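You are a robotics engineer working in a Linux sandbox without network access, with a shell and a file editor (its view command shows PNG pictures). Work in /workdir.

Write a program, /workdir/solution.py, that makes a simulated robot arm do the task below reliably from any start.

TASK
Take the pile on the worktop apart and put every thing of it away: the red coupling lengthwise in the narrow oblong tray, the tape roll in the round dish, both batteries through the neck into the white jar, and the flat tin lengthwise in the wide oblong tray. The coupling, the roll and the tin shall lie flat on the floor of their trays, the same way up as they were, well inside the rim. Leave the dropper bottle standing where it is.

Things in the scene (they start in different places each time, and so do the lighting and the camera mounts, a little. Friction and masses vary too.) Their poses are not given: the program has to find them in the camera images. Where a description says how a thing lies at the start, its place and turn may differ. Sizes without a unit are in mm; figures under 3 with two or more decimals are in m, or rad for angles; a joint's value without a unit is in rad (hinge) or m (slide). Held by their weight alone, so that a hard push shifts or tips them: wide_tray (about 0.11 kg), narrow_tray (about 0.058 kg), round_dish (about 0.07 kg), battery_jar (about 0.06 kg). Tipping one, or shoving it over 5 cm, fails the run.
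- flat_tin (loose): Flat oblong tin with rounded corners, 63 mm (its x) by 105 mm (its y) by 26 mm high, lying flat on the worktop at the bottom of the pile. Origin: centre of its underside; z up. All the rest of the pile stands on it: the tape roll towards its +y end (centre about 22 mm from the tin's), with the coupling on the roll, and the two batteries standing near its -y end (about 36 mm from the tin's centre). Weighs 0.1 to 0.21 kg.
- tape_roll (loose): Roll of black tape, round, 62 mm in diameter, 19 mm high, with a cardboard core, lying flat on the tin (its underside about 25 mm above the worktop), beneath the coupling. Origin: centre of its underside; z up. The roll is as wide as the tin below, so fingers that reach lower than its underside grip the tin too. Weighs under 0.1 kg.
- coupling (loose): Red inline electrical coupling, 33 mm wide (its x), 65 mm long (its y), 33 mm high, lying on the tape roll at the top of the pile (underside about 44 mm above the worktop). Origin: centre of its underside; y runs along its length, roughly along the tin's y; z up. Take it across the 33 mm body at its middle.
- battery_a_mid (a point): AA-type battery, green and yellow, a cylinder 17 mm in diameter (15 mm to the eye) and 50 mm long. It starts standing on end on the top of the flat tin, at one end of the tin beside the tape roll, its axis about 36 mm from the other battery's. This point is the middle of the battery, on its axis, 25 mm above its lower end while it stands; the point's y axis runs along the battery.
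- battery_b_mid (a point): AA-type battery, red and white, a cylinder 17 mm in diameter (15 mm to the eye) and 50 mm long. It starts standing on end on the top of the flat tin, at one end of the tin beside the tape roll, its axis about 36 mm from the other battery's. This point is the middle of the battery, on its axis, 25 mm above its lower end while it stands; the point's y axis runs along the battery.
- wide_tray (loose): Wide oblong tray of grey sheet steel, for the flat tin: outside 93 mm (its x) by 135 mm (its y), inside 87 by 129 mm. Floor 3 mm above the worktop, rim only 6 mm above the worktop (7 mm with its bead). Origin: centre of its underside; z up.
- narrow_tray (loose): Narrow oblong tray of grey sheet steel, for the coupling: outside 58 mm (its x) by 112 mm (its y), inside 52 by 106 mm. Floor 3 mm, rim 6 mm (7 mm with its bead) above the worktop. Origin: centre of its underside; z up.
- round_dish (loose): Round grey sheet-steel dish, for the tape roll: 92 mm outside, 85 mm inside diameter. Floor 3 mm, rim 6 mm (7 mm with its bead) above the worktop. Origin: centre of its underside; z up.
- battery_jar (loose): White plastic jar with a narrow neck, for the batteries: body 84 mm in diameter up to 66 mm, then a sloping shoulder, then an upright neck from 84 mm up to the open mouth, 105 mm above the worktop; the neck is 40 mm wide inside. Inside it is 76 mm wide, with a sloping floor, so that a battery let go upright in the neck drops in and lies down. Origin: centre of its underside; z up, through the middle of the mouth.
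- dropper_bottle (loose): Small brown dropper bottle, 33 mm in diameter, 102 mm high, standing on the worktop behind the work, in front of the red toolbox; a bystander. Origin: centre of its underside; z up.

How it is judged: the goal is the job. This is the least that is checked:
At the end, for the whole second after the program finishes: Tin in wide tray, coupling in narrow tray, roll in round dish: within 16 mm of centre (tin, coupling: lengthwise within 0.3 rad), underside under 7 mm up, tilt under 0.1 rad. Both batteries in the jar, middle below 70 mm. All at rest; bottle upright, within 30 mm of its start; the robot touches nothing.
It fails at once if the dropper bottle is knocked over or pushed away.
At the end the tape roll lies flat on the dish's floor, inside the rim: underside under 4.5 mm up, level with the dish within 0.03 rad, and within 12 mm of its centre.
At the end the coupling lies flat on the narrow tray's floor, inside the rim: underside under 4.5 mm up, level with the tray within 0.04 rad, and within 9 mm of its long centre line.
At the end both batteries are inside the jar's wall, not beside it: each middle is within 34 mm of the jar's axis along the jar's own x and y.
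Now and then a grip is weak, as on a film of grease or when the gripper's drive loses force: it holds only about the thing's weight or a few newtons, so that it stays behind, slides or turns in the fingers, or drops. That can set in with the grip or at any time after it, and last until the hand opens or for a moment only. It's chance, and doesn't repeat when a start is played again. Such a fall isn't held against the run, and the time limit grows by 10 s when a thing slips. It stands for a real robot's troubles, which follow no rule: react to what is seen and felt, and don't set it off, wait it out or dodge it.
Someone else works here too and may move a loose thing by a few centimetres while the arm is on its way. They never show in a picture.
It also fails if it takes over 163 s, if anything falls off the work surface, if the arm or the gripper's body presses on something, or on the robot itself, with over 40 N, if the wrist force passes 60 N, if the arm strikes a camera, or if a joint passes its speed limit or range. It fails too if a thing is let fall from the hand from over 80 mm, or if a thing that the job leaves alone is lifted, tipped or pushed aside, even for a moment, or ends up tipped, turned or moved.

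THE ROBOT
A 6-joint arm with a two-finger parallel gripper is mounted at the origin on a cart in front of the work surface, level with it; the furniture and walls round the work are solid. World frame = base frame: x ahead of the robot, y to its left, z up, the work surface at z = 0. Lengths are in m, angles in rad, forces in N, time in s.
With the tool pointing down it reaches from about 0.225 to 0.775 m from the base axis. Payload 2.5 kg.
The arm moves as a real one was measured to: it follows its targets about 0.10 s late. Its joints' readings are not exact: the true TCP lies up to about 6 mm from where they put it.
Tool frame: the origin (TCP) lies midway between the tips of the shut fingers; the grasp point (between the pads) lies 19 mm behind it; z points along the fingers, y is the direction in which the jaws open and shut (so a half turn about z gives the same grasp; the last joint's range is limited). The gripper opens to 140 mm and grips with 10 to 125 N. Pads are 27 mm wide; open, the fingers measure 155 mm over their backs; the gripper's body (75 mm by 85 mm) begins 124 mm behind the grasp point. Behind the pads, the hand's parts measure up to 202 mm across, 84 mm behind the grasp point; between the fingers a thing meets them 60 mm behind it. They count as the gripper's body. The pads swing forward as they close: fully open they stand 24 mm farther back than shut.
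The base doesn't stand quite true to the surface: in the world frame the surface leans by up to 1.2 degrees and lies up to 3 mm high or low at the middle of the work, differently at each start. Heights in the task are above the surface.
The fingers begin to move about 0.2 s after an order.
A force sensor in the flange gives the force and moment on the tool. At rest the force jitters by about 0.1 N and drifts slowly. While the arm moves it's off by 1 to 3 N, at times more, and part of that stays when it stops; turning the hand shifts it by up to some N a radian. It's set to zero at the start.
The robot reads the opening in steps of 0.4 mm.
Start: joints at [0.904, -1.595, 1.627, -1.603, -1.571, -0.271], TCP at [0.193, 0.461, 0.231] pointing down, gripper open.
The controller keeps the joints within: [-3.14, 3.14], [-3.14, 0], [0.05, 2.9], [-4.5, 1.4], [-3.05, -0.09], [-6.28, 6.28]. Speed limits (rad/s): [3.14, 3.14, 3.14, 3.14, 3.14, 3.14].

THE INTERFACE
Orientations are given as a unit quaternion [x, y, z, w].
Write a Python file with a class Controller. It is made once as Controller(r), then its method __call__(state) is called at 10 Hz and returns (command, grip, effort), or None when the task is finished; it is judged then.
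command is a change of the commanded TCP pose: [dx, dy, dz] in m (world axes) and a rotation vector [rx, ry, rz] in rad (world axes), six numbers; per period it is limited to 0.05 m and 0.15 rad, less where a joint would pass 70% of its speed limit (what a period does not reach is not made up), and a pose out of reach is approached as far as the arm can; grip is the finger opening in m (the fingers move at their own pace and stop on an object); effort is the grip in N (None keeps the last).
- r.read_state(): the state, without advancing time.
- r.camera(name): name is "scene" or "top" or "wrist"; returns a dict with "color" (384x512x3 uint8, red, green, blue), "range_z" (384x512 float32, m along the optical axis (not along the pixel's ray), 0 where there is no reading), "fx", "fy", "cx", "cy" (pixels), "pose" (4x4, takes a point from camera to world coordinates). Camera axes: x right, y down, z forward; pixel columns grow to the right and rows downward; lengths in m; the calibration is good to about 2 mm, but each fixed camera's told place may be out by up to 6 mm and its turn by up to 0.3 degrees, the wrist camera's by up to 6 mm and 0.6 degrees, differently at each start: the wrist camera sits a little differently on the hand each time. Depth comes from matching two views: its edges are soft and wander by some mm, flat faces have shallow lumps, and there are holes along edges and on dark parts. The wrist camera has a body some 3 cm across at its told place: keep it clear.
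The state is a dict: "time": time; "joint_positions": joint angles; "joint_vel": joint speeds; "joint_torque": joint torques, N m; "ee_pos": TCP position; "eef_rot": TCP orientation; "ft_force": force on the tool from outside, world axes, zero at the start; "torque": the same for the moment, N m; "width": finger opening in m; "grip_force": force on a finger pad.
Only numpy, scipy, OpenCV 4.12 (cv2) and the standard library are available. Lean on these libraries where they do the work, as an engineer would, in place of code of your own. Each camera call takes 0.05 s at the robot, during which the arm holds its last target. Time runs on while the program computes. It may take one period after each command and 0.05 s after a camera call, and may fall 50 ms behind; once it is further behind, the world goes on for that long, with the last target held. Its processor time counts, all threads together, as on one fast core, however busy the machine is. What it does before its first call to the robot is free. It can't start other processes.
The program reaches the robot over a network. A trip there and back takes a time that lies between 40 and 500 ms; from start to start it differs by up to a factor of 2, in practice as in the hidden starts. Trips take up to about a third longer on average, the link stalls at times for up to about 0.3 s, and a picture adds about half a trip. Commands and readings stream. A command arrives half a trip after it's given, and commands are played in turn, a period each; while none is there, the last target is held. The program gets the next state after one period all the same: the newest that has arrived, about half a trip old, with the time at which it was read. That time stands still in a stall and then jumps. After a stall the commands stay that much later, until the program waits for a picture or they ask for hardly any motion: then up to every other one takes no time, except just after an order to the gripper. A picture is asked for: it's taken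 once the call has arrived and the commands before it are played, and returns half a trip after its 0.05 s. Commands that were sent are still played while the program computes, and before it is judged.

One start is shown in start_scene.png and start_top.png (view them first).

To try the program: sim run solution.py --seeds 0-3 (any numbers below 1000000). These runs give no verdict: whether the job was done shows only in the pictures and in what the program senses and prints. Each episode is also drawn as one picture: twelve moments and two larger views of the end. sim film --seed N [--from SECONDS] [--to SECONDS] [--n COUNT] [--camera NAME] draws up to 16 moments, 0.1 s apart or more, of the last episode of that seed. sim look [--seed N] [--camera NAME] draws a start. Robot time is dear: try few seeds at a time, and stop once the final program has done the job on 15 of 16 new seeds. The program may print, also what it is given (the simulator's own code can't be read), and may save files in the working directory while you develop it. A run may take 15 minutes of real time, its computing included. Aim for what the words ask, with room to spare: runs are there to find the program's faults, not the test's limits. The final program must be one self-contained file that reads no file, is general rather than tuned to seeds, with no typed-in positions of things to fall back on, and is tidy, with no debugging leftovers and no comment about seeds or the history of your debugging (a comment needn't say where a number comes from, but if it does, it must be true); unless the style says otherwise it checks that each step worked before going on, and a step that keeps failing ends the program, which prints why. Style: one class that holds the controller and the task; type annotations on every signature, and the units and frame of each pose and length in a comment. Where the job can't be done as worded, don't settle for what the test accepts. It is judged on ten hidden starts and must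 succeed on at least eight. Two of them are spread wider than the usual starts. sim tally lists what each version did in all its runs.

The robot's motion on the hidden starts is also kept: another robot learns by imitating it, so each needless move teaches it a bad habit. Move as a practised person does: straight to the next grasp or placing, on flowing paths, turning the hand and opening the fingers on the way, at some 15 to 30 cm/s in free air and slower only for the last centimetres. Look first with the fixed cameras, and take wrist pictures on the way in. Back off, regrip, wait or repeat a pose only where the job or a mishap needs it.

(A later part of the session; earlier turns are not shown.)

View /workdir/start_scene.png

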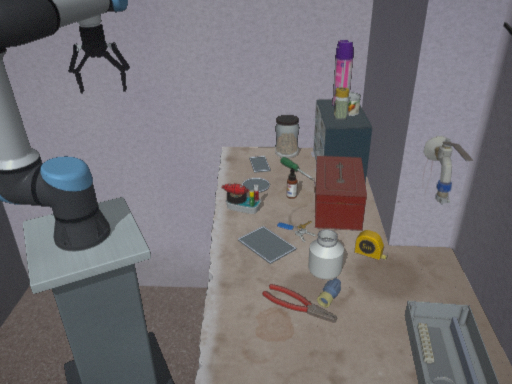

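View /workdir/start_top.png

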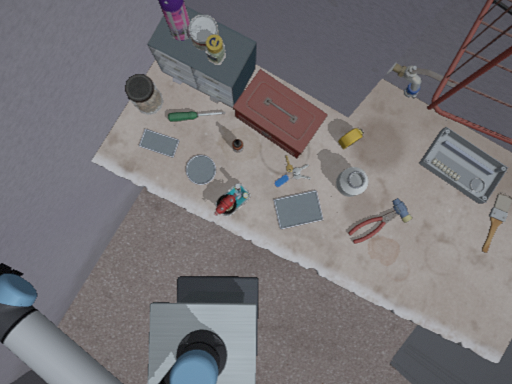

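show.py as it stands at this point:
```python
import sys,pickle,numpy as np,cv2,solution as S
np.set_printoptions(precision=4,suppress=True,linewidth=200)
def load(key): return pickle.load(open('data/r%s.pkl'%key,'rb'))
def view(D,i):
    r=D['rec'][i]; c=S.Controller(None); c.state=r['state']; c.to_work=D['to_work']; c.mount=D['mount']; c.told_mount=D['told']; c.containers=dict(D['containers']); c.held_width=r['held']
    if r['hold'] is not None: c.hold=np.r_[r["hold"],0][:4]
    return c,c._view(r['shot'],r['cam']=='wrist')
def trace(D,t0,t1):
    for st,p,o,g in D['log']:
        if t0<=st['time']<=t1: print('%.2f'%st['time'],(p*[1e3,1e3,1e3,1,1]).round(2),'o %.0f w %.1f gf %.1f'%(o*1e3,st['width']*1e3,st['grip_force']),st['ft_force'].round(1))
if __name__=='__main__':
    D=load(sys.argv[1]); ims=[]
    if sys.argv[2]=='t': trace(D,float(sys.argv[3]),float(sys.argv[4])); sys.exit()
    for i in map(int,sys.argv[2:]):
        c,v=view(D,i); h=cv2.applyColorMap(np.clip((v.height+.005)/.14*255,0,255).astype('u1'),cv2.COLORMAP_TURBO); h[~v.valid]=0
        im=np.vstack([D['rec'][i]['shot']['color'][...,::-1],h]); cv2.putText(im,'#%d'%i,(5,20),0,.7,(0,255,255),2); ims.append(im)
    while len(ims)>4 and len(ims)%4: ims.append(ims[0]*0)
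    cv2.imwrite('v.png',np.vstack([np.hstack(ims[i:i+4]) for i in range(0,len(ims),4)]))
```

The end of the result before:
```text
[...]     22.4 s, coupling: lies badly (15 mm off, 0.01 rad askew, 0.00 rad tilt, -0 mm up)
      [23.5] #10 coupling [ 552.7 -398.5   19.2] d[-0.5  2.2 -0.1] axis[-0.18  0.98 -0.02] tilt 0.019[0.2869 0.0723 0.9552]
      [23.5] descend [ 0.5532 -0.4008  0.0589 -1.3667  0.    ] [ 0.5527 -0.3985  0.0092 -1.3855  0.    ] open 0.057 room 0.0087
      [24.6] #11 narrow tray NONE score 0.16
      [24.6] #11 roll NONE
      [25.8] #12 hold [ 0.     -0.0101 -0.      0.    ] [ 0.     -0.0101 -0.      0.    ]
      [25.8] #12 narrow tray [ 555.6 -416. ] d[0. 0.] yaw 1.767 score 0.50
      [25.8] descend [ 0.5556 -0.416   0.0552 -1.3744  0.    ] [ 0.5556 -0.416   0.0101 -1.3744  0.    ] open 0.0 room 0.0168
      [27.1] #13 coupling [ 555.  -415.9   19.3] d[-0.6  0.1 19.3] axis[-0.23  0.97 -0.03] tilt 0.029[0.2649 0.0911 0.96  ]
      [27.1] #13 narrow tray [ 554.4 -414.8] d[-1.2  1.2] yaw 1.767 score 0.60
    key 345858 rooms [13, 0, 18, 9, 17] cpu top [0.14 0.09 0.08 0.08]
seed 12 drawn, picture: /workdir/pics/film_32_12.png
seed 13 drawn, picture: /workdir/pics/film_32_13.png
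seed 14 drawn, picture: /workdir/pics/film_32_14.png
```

```bash
cd /workdir; sim film --seed 12 --from 12 --to 21 --n 16 --camera wrist; python3 show.py 345858 4 5 6 8; python3 show.py 344961 t 15.8 20 | awk 'NR%2'; python3 show.py 345858 t 16.5 22.4| awk 'NR%2'
```

View /workdir/v.png

View /workdir/pics/film_32_12.png

```text
picture: /workdir/pics/part_2_12.png
16.02 [ 342.07 -387.71   41.52   -0.28    0.95] o 104 w 104.0 gf 0.0 [ 1.8  2.5 -0.1]
16.22 [ 342.45 -387.71   26.58   -0.28    0.95] o 104 w 104.0 gf 0.0 [1.8 1.6 0.7]
16.42 [ 342.46 -387.71   19.39   -0.28    0.95] o 104 w 104.0 gf 0.0 [ 1.7  1.9 -0.7]
16.62 [ 342.46 -387.71   17.79   -0.28    0.95] o 0 w 104.0 gf 0.0 [ 1.6  2.2 -0.2]
16.82 [ 342.46 -387.71   17.79   -0.28    0.95] o 0 w 104.0 gf 0.0 [1.6 1.8 0.4]
17.01 [ 342.46 -387.71   17.79   -0.28    0.95] o 0 w 73.3 gf 0.0 [ 1.9  1.7 -0. ]
17.22 [ 342.33 -387.67   25.71   -0.28    0.91] o 0 w 63.5 gf 32.0 [2.1 1.4 1.3]
17.42 [ 341.77 -387.51   34.03   -0.28    0.74] o 0 w 63.5 gf 31.9 [ 0.3  2.  -2.6]
17.62 [ 340.97 -387.28   39.25   -0.28    0.49] o 0 w 63.5 gf 31.9 [ 0.5  2.2 -2.3]
17.82 [ 340.16 -387.06   41.82   -0.28    0.24] o 0 w 63.5 gf 31.8 [ 0.6  0.7 -1.8]
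18.02 [ 339.36 -386.83   42.72   -0.28   -0.02] o 0 w 63.5 gf 31.8 [ 1.   2.  -0.8]
18.22 [ 338.55 -386.6    42.04   -0.28   -0.27] o 0 w 63.5 gf 31.8 [0.8 2.3 0.4]
18.43 [ 337.82 -386.39   39.3    -0.28   -0.49] o 0 w 63.5 gf 31.8 [-0.5  2.3 -0.4]
18.62 [ 337.44 -386.28   34.95   -0.28   -0.61] o 0 w 63.5 gf 31.8 [ 0.6  1.4 -0.2]
18.82 [ 337.41 -386.27   27.11   -0.28   -0.62] o 0 w 63.5 gf 31.8 [1.3 2.3 0.5]
19.02 [ 337.41 -386.27   19.72   -0.28   -0.62] o 0 w 63.5 gf 31.8 [0.3 2.  0. ]
19.22 [ 337.41 -386.27   17.92   -0.28   -0.62] o 104 w 63.5 gf 31.9 [0.4 2.8 0.4]
19.43 [ 337.41 -386.27   17.92   -0.28   -0.62] o 104 w 63.5 gf 31.9 [1.1 2.3 0.4]
19.62 [ 337.41 -386.27   17.92   -0.28   -0.62] o 104 w 96.4 gf 0.0 [0.7 2.5 1.7]
19.95 [ 337.41 -386.27   30.85   -0.28   -0.62] o 104 w 104.0 gf 0.0 [0.6 2.4 0.8]
16.56 [548.47  48.27  23.08   0.16  -0.61] o 48 w 48.0 gf 0.2 [-0.6  0.4  1.2]
16.76 [548.47  48.27  21.09   0.16  -0.61] o 48 w 48.0 gf 0.2 [-0.6  0.2  1.7]
16.97 [548.47  48.27  19.11   0.16  -0.61] o 48 w 48.0 gf 0.2 [-0.4  0.2  1.6]
17.17 [548.47  48.27  17.29   0.16  -0.61] o 48 w 48.0 gf 0.2 [-0.8  0.4  1.5]
17.37 [548.47  48.27  16.3    0.16  -0.61] o 48 w 48.0 gf 0.2 [-0.5  0.7  1.3]
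17.57 [548.47  48.27  16.3    0.16  -0.61] o 0 w 48.0 gf 0.2 [-0.4  0.1  1.5]
18.10 [548.41  48.08  29.94   0.16  -0.61] o 0 w 35.2 gf 28.6 [-0.9  1.1  1.9]
18.30 [544.24  36.27  56.1    0.12  -0.61] o 0 w 35.2 gf 28.0 [-1.4  0.6 -1.7]
18.50 [531.24  -1.62  65.91  -0.01  -0.59] o 0 w 35.2 gf 28.0 [0.1 2.9 0.2]
18.70 [518.99 -45.14  69.22  -0.16  -0.57] o 0 w 35.2 gf 28.0 [-0.8 -0.8  0.4]
18.89 [510.21 -89.24  70.99  -0.31  -0.55] o 0 w 35.2 gf 28.0 [-0.3  0.5 -1.6]
19.10 [ 505.24 -133.72   72.51   -0.46   -0.53] o 0 w 35.2 gf 28.0 [-0.8  1.1 -1.2]
19.29 [ 503.84 -178.35   74.04   -0.62   -0.51] o 0 w 35.2 gf 28.0 [-0.6  0.7 -0.4]
19.48 [ 505.82 -222.96   75.57   -0.77   -0.49] o 0 w 35.2 gf 28.0 [-0.5  1.2 -0.6]
19.69 [ 511.36 -267.35   77.1    -0.93   -0.46] o 0 w 35.2 gf 28.0 [-0.4  1.3 -1.1]
19.90 [ 520.91 -311.27   78.56   -1.08   -0.44] o 0 w 35.2 gf 28.0 [0.9 3.  1.4]
20.10 [ 534.12 -354.58   78.9    -1.23   -0.42] o 0 w 35.2 gf 28.0 [-1.   1.7  0.3]
20.30 [ 548.3  -392.37   74.47   -1.36   -0.41] o 0 w 35.2 gf 28.0 [ 0.5  3.3 -1.4]
20.31 [ 554.14 -406.08   61.87   -1.4    -0.4 ] o 0 w 35.2 gf 28.0 [ 0.4  2.5 -1.5]
21.12 [ 554.39 -405.65   51.98   -1.38   -0.33] o 0 w 35.2 gf 28.0 [ 0.4  1.6 -0.1]
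21.32 [ 554.47 -405.51   31.66   -1.37   -0.3 ] o 0 w 35.2 gf 28.0 [0.4 1.8 0.3]
21.51 [ 554.47 -405.51   20.99   -1.37   -0.3 ] o 0 w 35.2 gf 28.0 [ 0.6  1.1 -1.1]
21.72 [ 554.47 -405.51   16.45   -1.37   -0.3 ] o 0 w 34.0 gf 27.9 [0.4 0.9 4.5]
21.91 [ 554.66 -405.88   20.43   -1.37   -0.3 ] o 45 w 31.8 gf 29.6 [ 0.4 -1.8 13.7]
22.11 [ 554.66 -405.88   20.43   -1.37   -0.3 ] o 45 w 35.9 gf 0.0 [ 0.1  1.5 -0. ]
```

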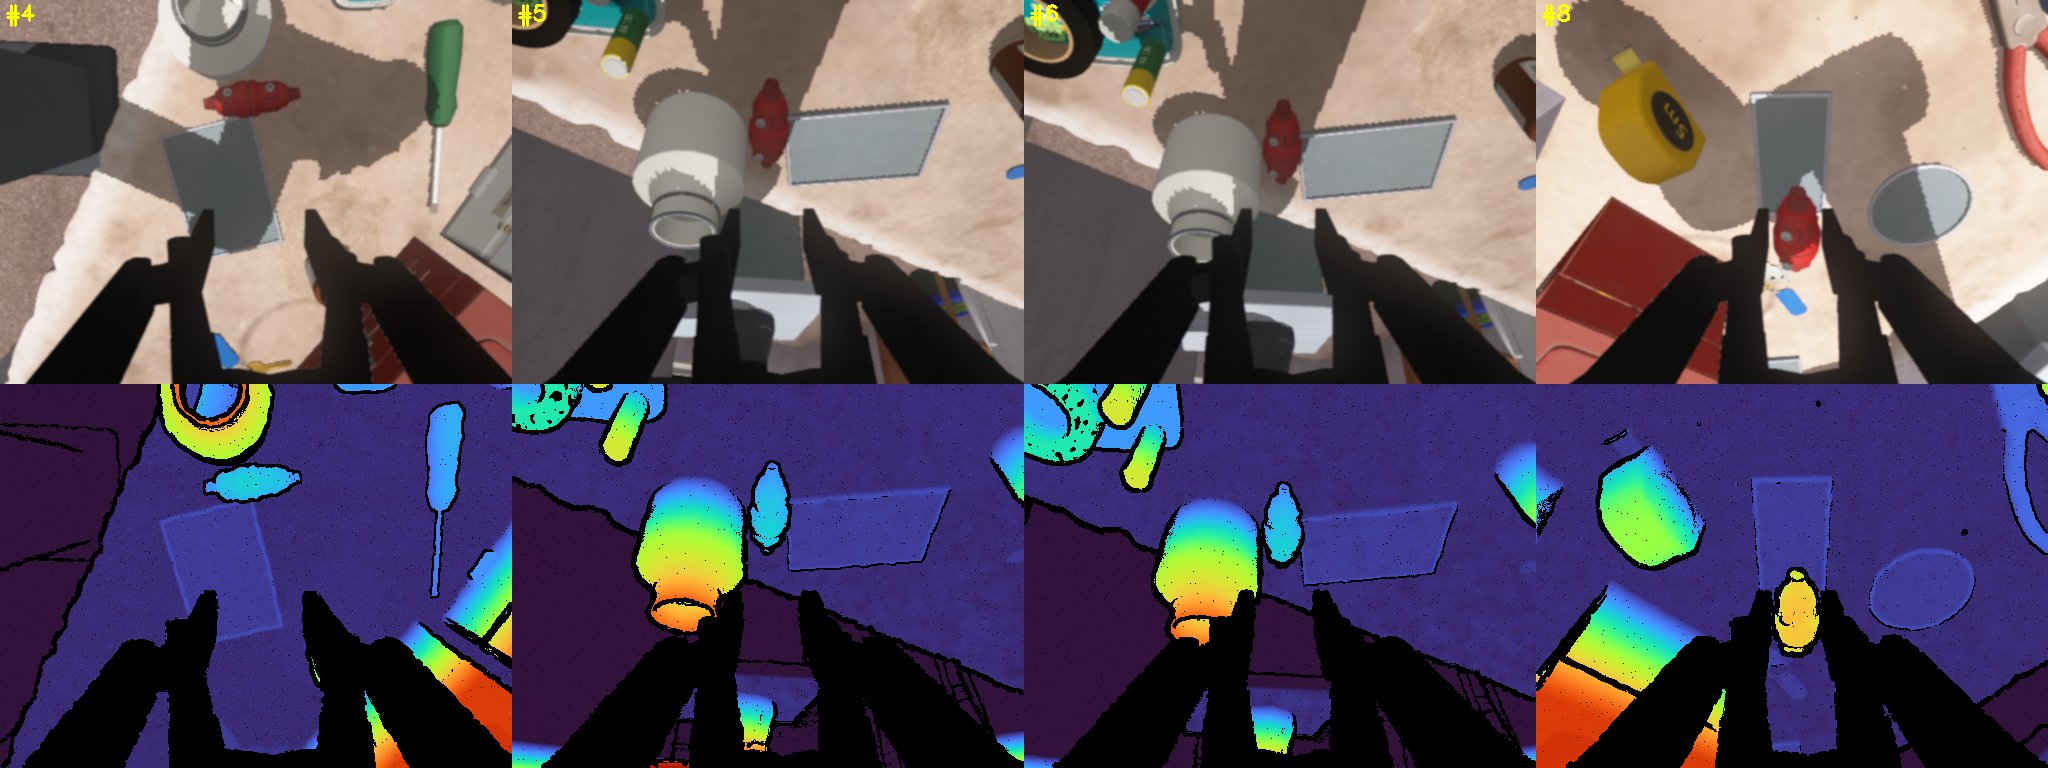

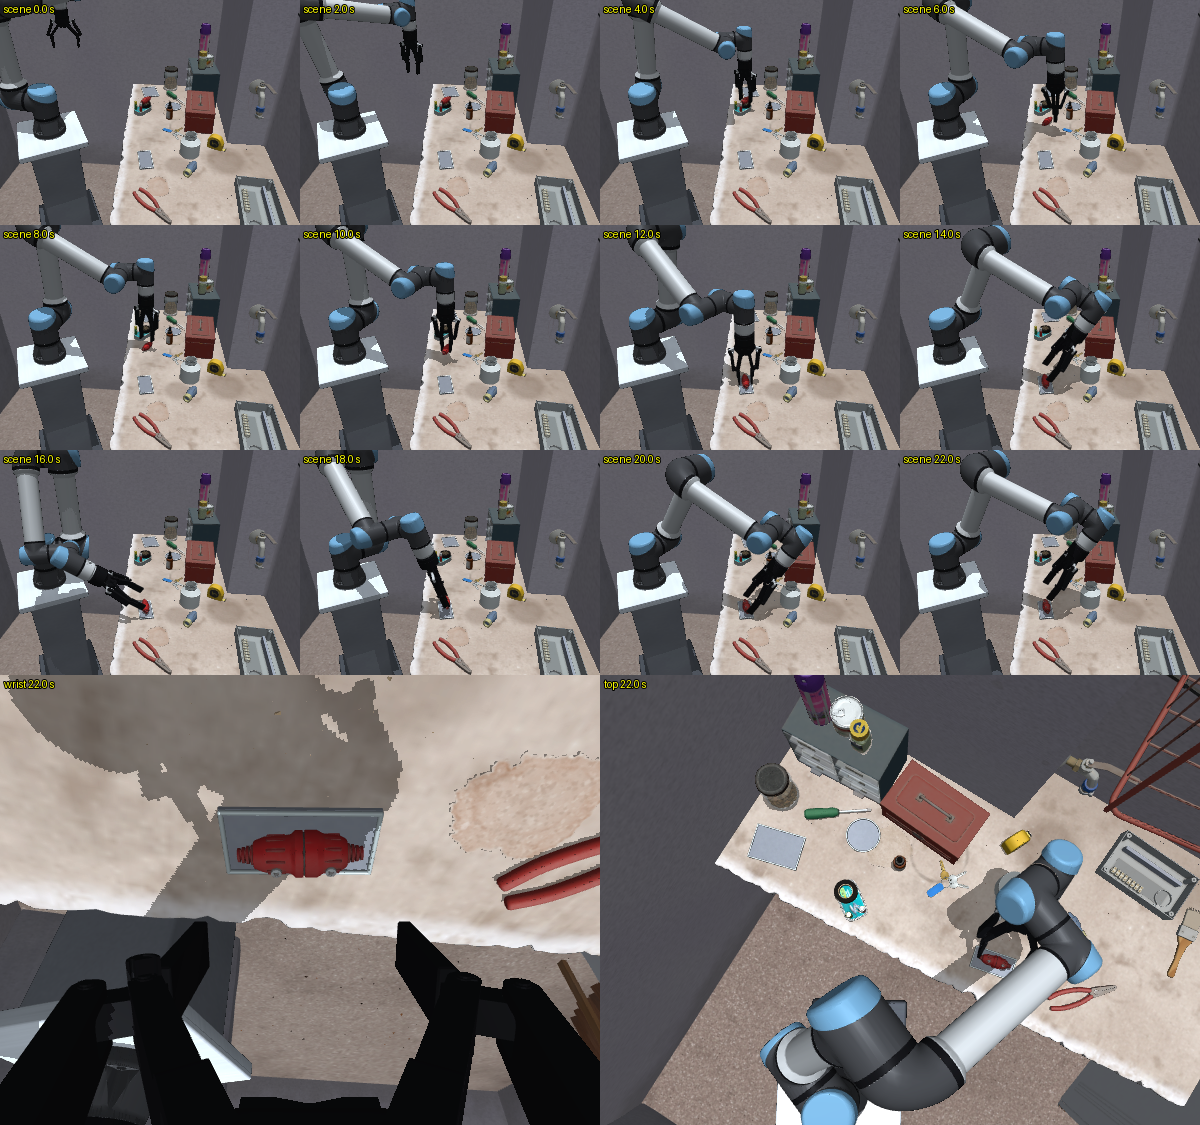

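```bash
cd /workdir; cat > off8.py <<'E'
from show import *
import glob
pts=[]
for key in [f[6:12] for f in sorted(glob.glob('data/r*.pkl'))]:
  D=load(key)
  for i,r in enumerate(D['rec']):
    if r['cam']!='wrist': continue
    for n,near,rad in r['calls']:
      if n=='coupling':
        c,v=view(D,i); t=c._find(v,n,near,rad)
        if not t: print(key,i,'none'); continue
        t=t[0]
        print(key,i,(t.centre*1e3).round(1),t.axis.round(3),t.screws.round(2))
        if abs(t.axis[2])>.04 or t.screws[2]<.9: continue
        ax=t.axis*[1,1,0]; sg=np.sign(np.cross([0,0,1],ax)@t.screws); ax*=sg
        off=v.points[v.valid&(v.green<-.33)]-t.centre; s=off@ax; rr=np.linalg.norm(off-s[:,None]*ax,axis=1); m=(rr<.02)&(abs(s)<.05)&(off[:,2]>-.005); pts.append(np.c_[s[m],rr[m]])
p=np.vstack(pts)
print([(round(a*1e3+1),round(float(np.median(p[(p[:,0]>a)&(p[:,0]<a+.002),1]))*1e3,1)) for a in np.arange(-.044,.044,.002)])
E
python3 off8.py 2>&1| tail -22
```

```text
359231 5 [559.8 -79.8  19.3] [-0.311 -0.951 -0.01 ] [-0.27  0.08  0.96]
363465 2 [ 540.7 -108.5   59.8] [-0.347 -0.938 -0.009] [-0.28  0.09  0.96]
363465 4 [ 327.5 -294.8   19.2] [-0.339 -0.94  -0.018] [-0.25  0.07  0.96]
367226 2 [ 431.2 -326.3   60. ] [-0.523 -0.852 -0.042] [-0.28  0.13  0.95]
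367226 5 [604.9 221.3  19.3] [-0.056 -0.998 -0.013] [-0.27  0.    0.96]
370642 2 [ 490.7 -366.    60.2] [-0.828 -0.56  -0.019] [-0.17  0.22  0.96]
370642 5 [ 415.9 -139.4   19.4] [-0.262  0.965  0.024] [-0.27 -0.1   0.96]
375016 2 [ 496.1 -132.8   60.4] [-0.999 -0.033  0.014] [ 0.02 -0.22  0.98]
375016 5 [546.4  50.9  19.6] [-0.343  0.939  0.014] [-0.23 -0.1   0.97]
386397 2 [ 398.4 -270.3   60.1] [-0.517  0.856  0.005] [-0.24 -0.15  0.96]
386397 4 [ 402.7 -266.4   60.1] [-0.484  0.875  0.002] [-0.24 -0.13  0.96]
386397 5 [ 402.5 -266.7   60.1] [-0.535  0.845  0.025] [-0.23 -0.17  0.96]
386397 8 [505.3  52.1  19.3] [-0.137 -0.991  0.01 ] [-0.27  0.05  0.96]
390340 2 [551.1 189.1  60.3] [-0.886  0.464  0.022] [-0.12 -0.28  0.95]
390340 5 [ 442.5 -319.4   19.4] [-0.243  0.97   0.001] [-0.25 -0.07  0.96]
398432 2 [ 386.  -318.2   59.8] [-0.23   0.973  0.013] [-0.27 -0.08  0.96]
398432 4 [ 449.5 -185.3   16.1] [0.013 1.    0.025] [-0.3  -0.02  0.95]
398432 5 [ 447.1 -184.9   16.1] [-0.024 -1.    -0.017] [-0.28 -0.01  0.96]
398432 8 [514.6 103.9  19.4] [-0.386 -0.922 -0.022] [-0.26  0.09  0.96]
400329 2 [ 560.3 -107.5   60.3] [-0.874 -0.486  0.007] [ 0.13 -0.21  0.97]
400329 5 [ 384.6 -306.2   19.3] [-0.226 -0.973  0.038] [ 0.23 -0.01  0.97]
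[(-43, 1.9), (-41, 3.8), (-39, 4.6), (-37, 5.3), (-35, 5.8), (-33, 6.2), (-31, 7.4), (-29, 10.1), (-27, 11.5), (-25, 12.6), (-23, 13.1), (-21, 13.3), (-19, 13.5), (-17, 13.7), (-15, 14.0), (-13, 14.6), (-11, 15.6), (-9, 16.4), (-7, 16.5), (-5, 16.5), (-3, 16.4), (-1, 16.1), (1, 16.1), (3, 16.4), (5, 16.3), (7, 15.3), (9, 14.0), (11, 13.6), (13, 13.5), (15, 13.5), (17, 13.4), (19, 13.3), (21, 13.2), (23, 13.1), (25, 12.7), (27, 12.3), (29, 11.6), (31, 10.9), (33, 9.9), (35, 7.6), (37, 5.3), (39, 5.0), (41, 4.6), (43, 3.4)]
```

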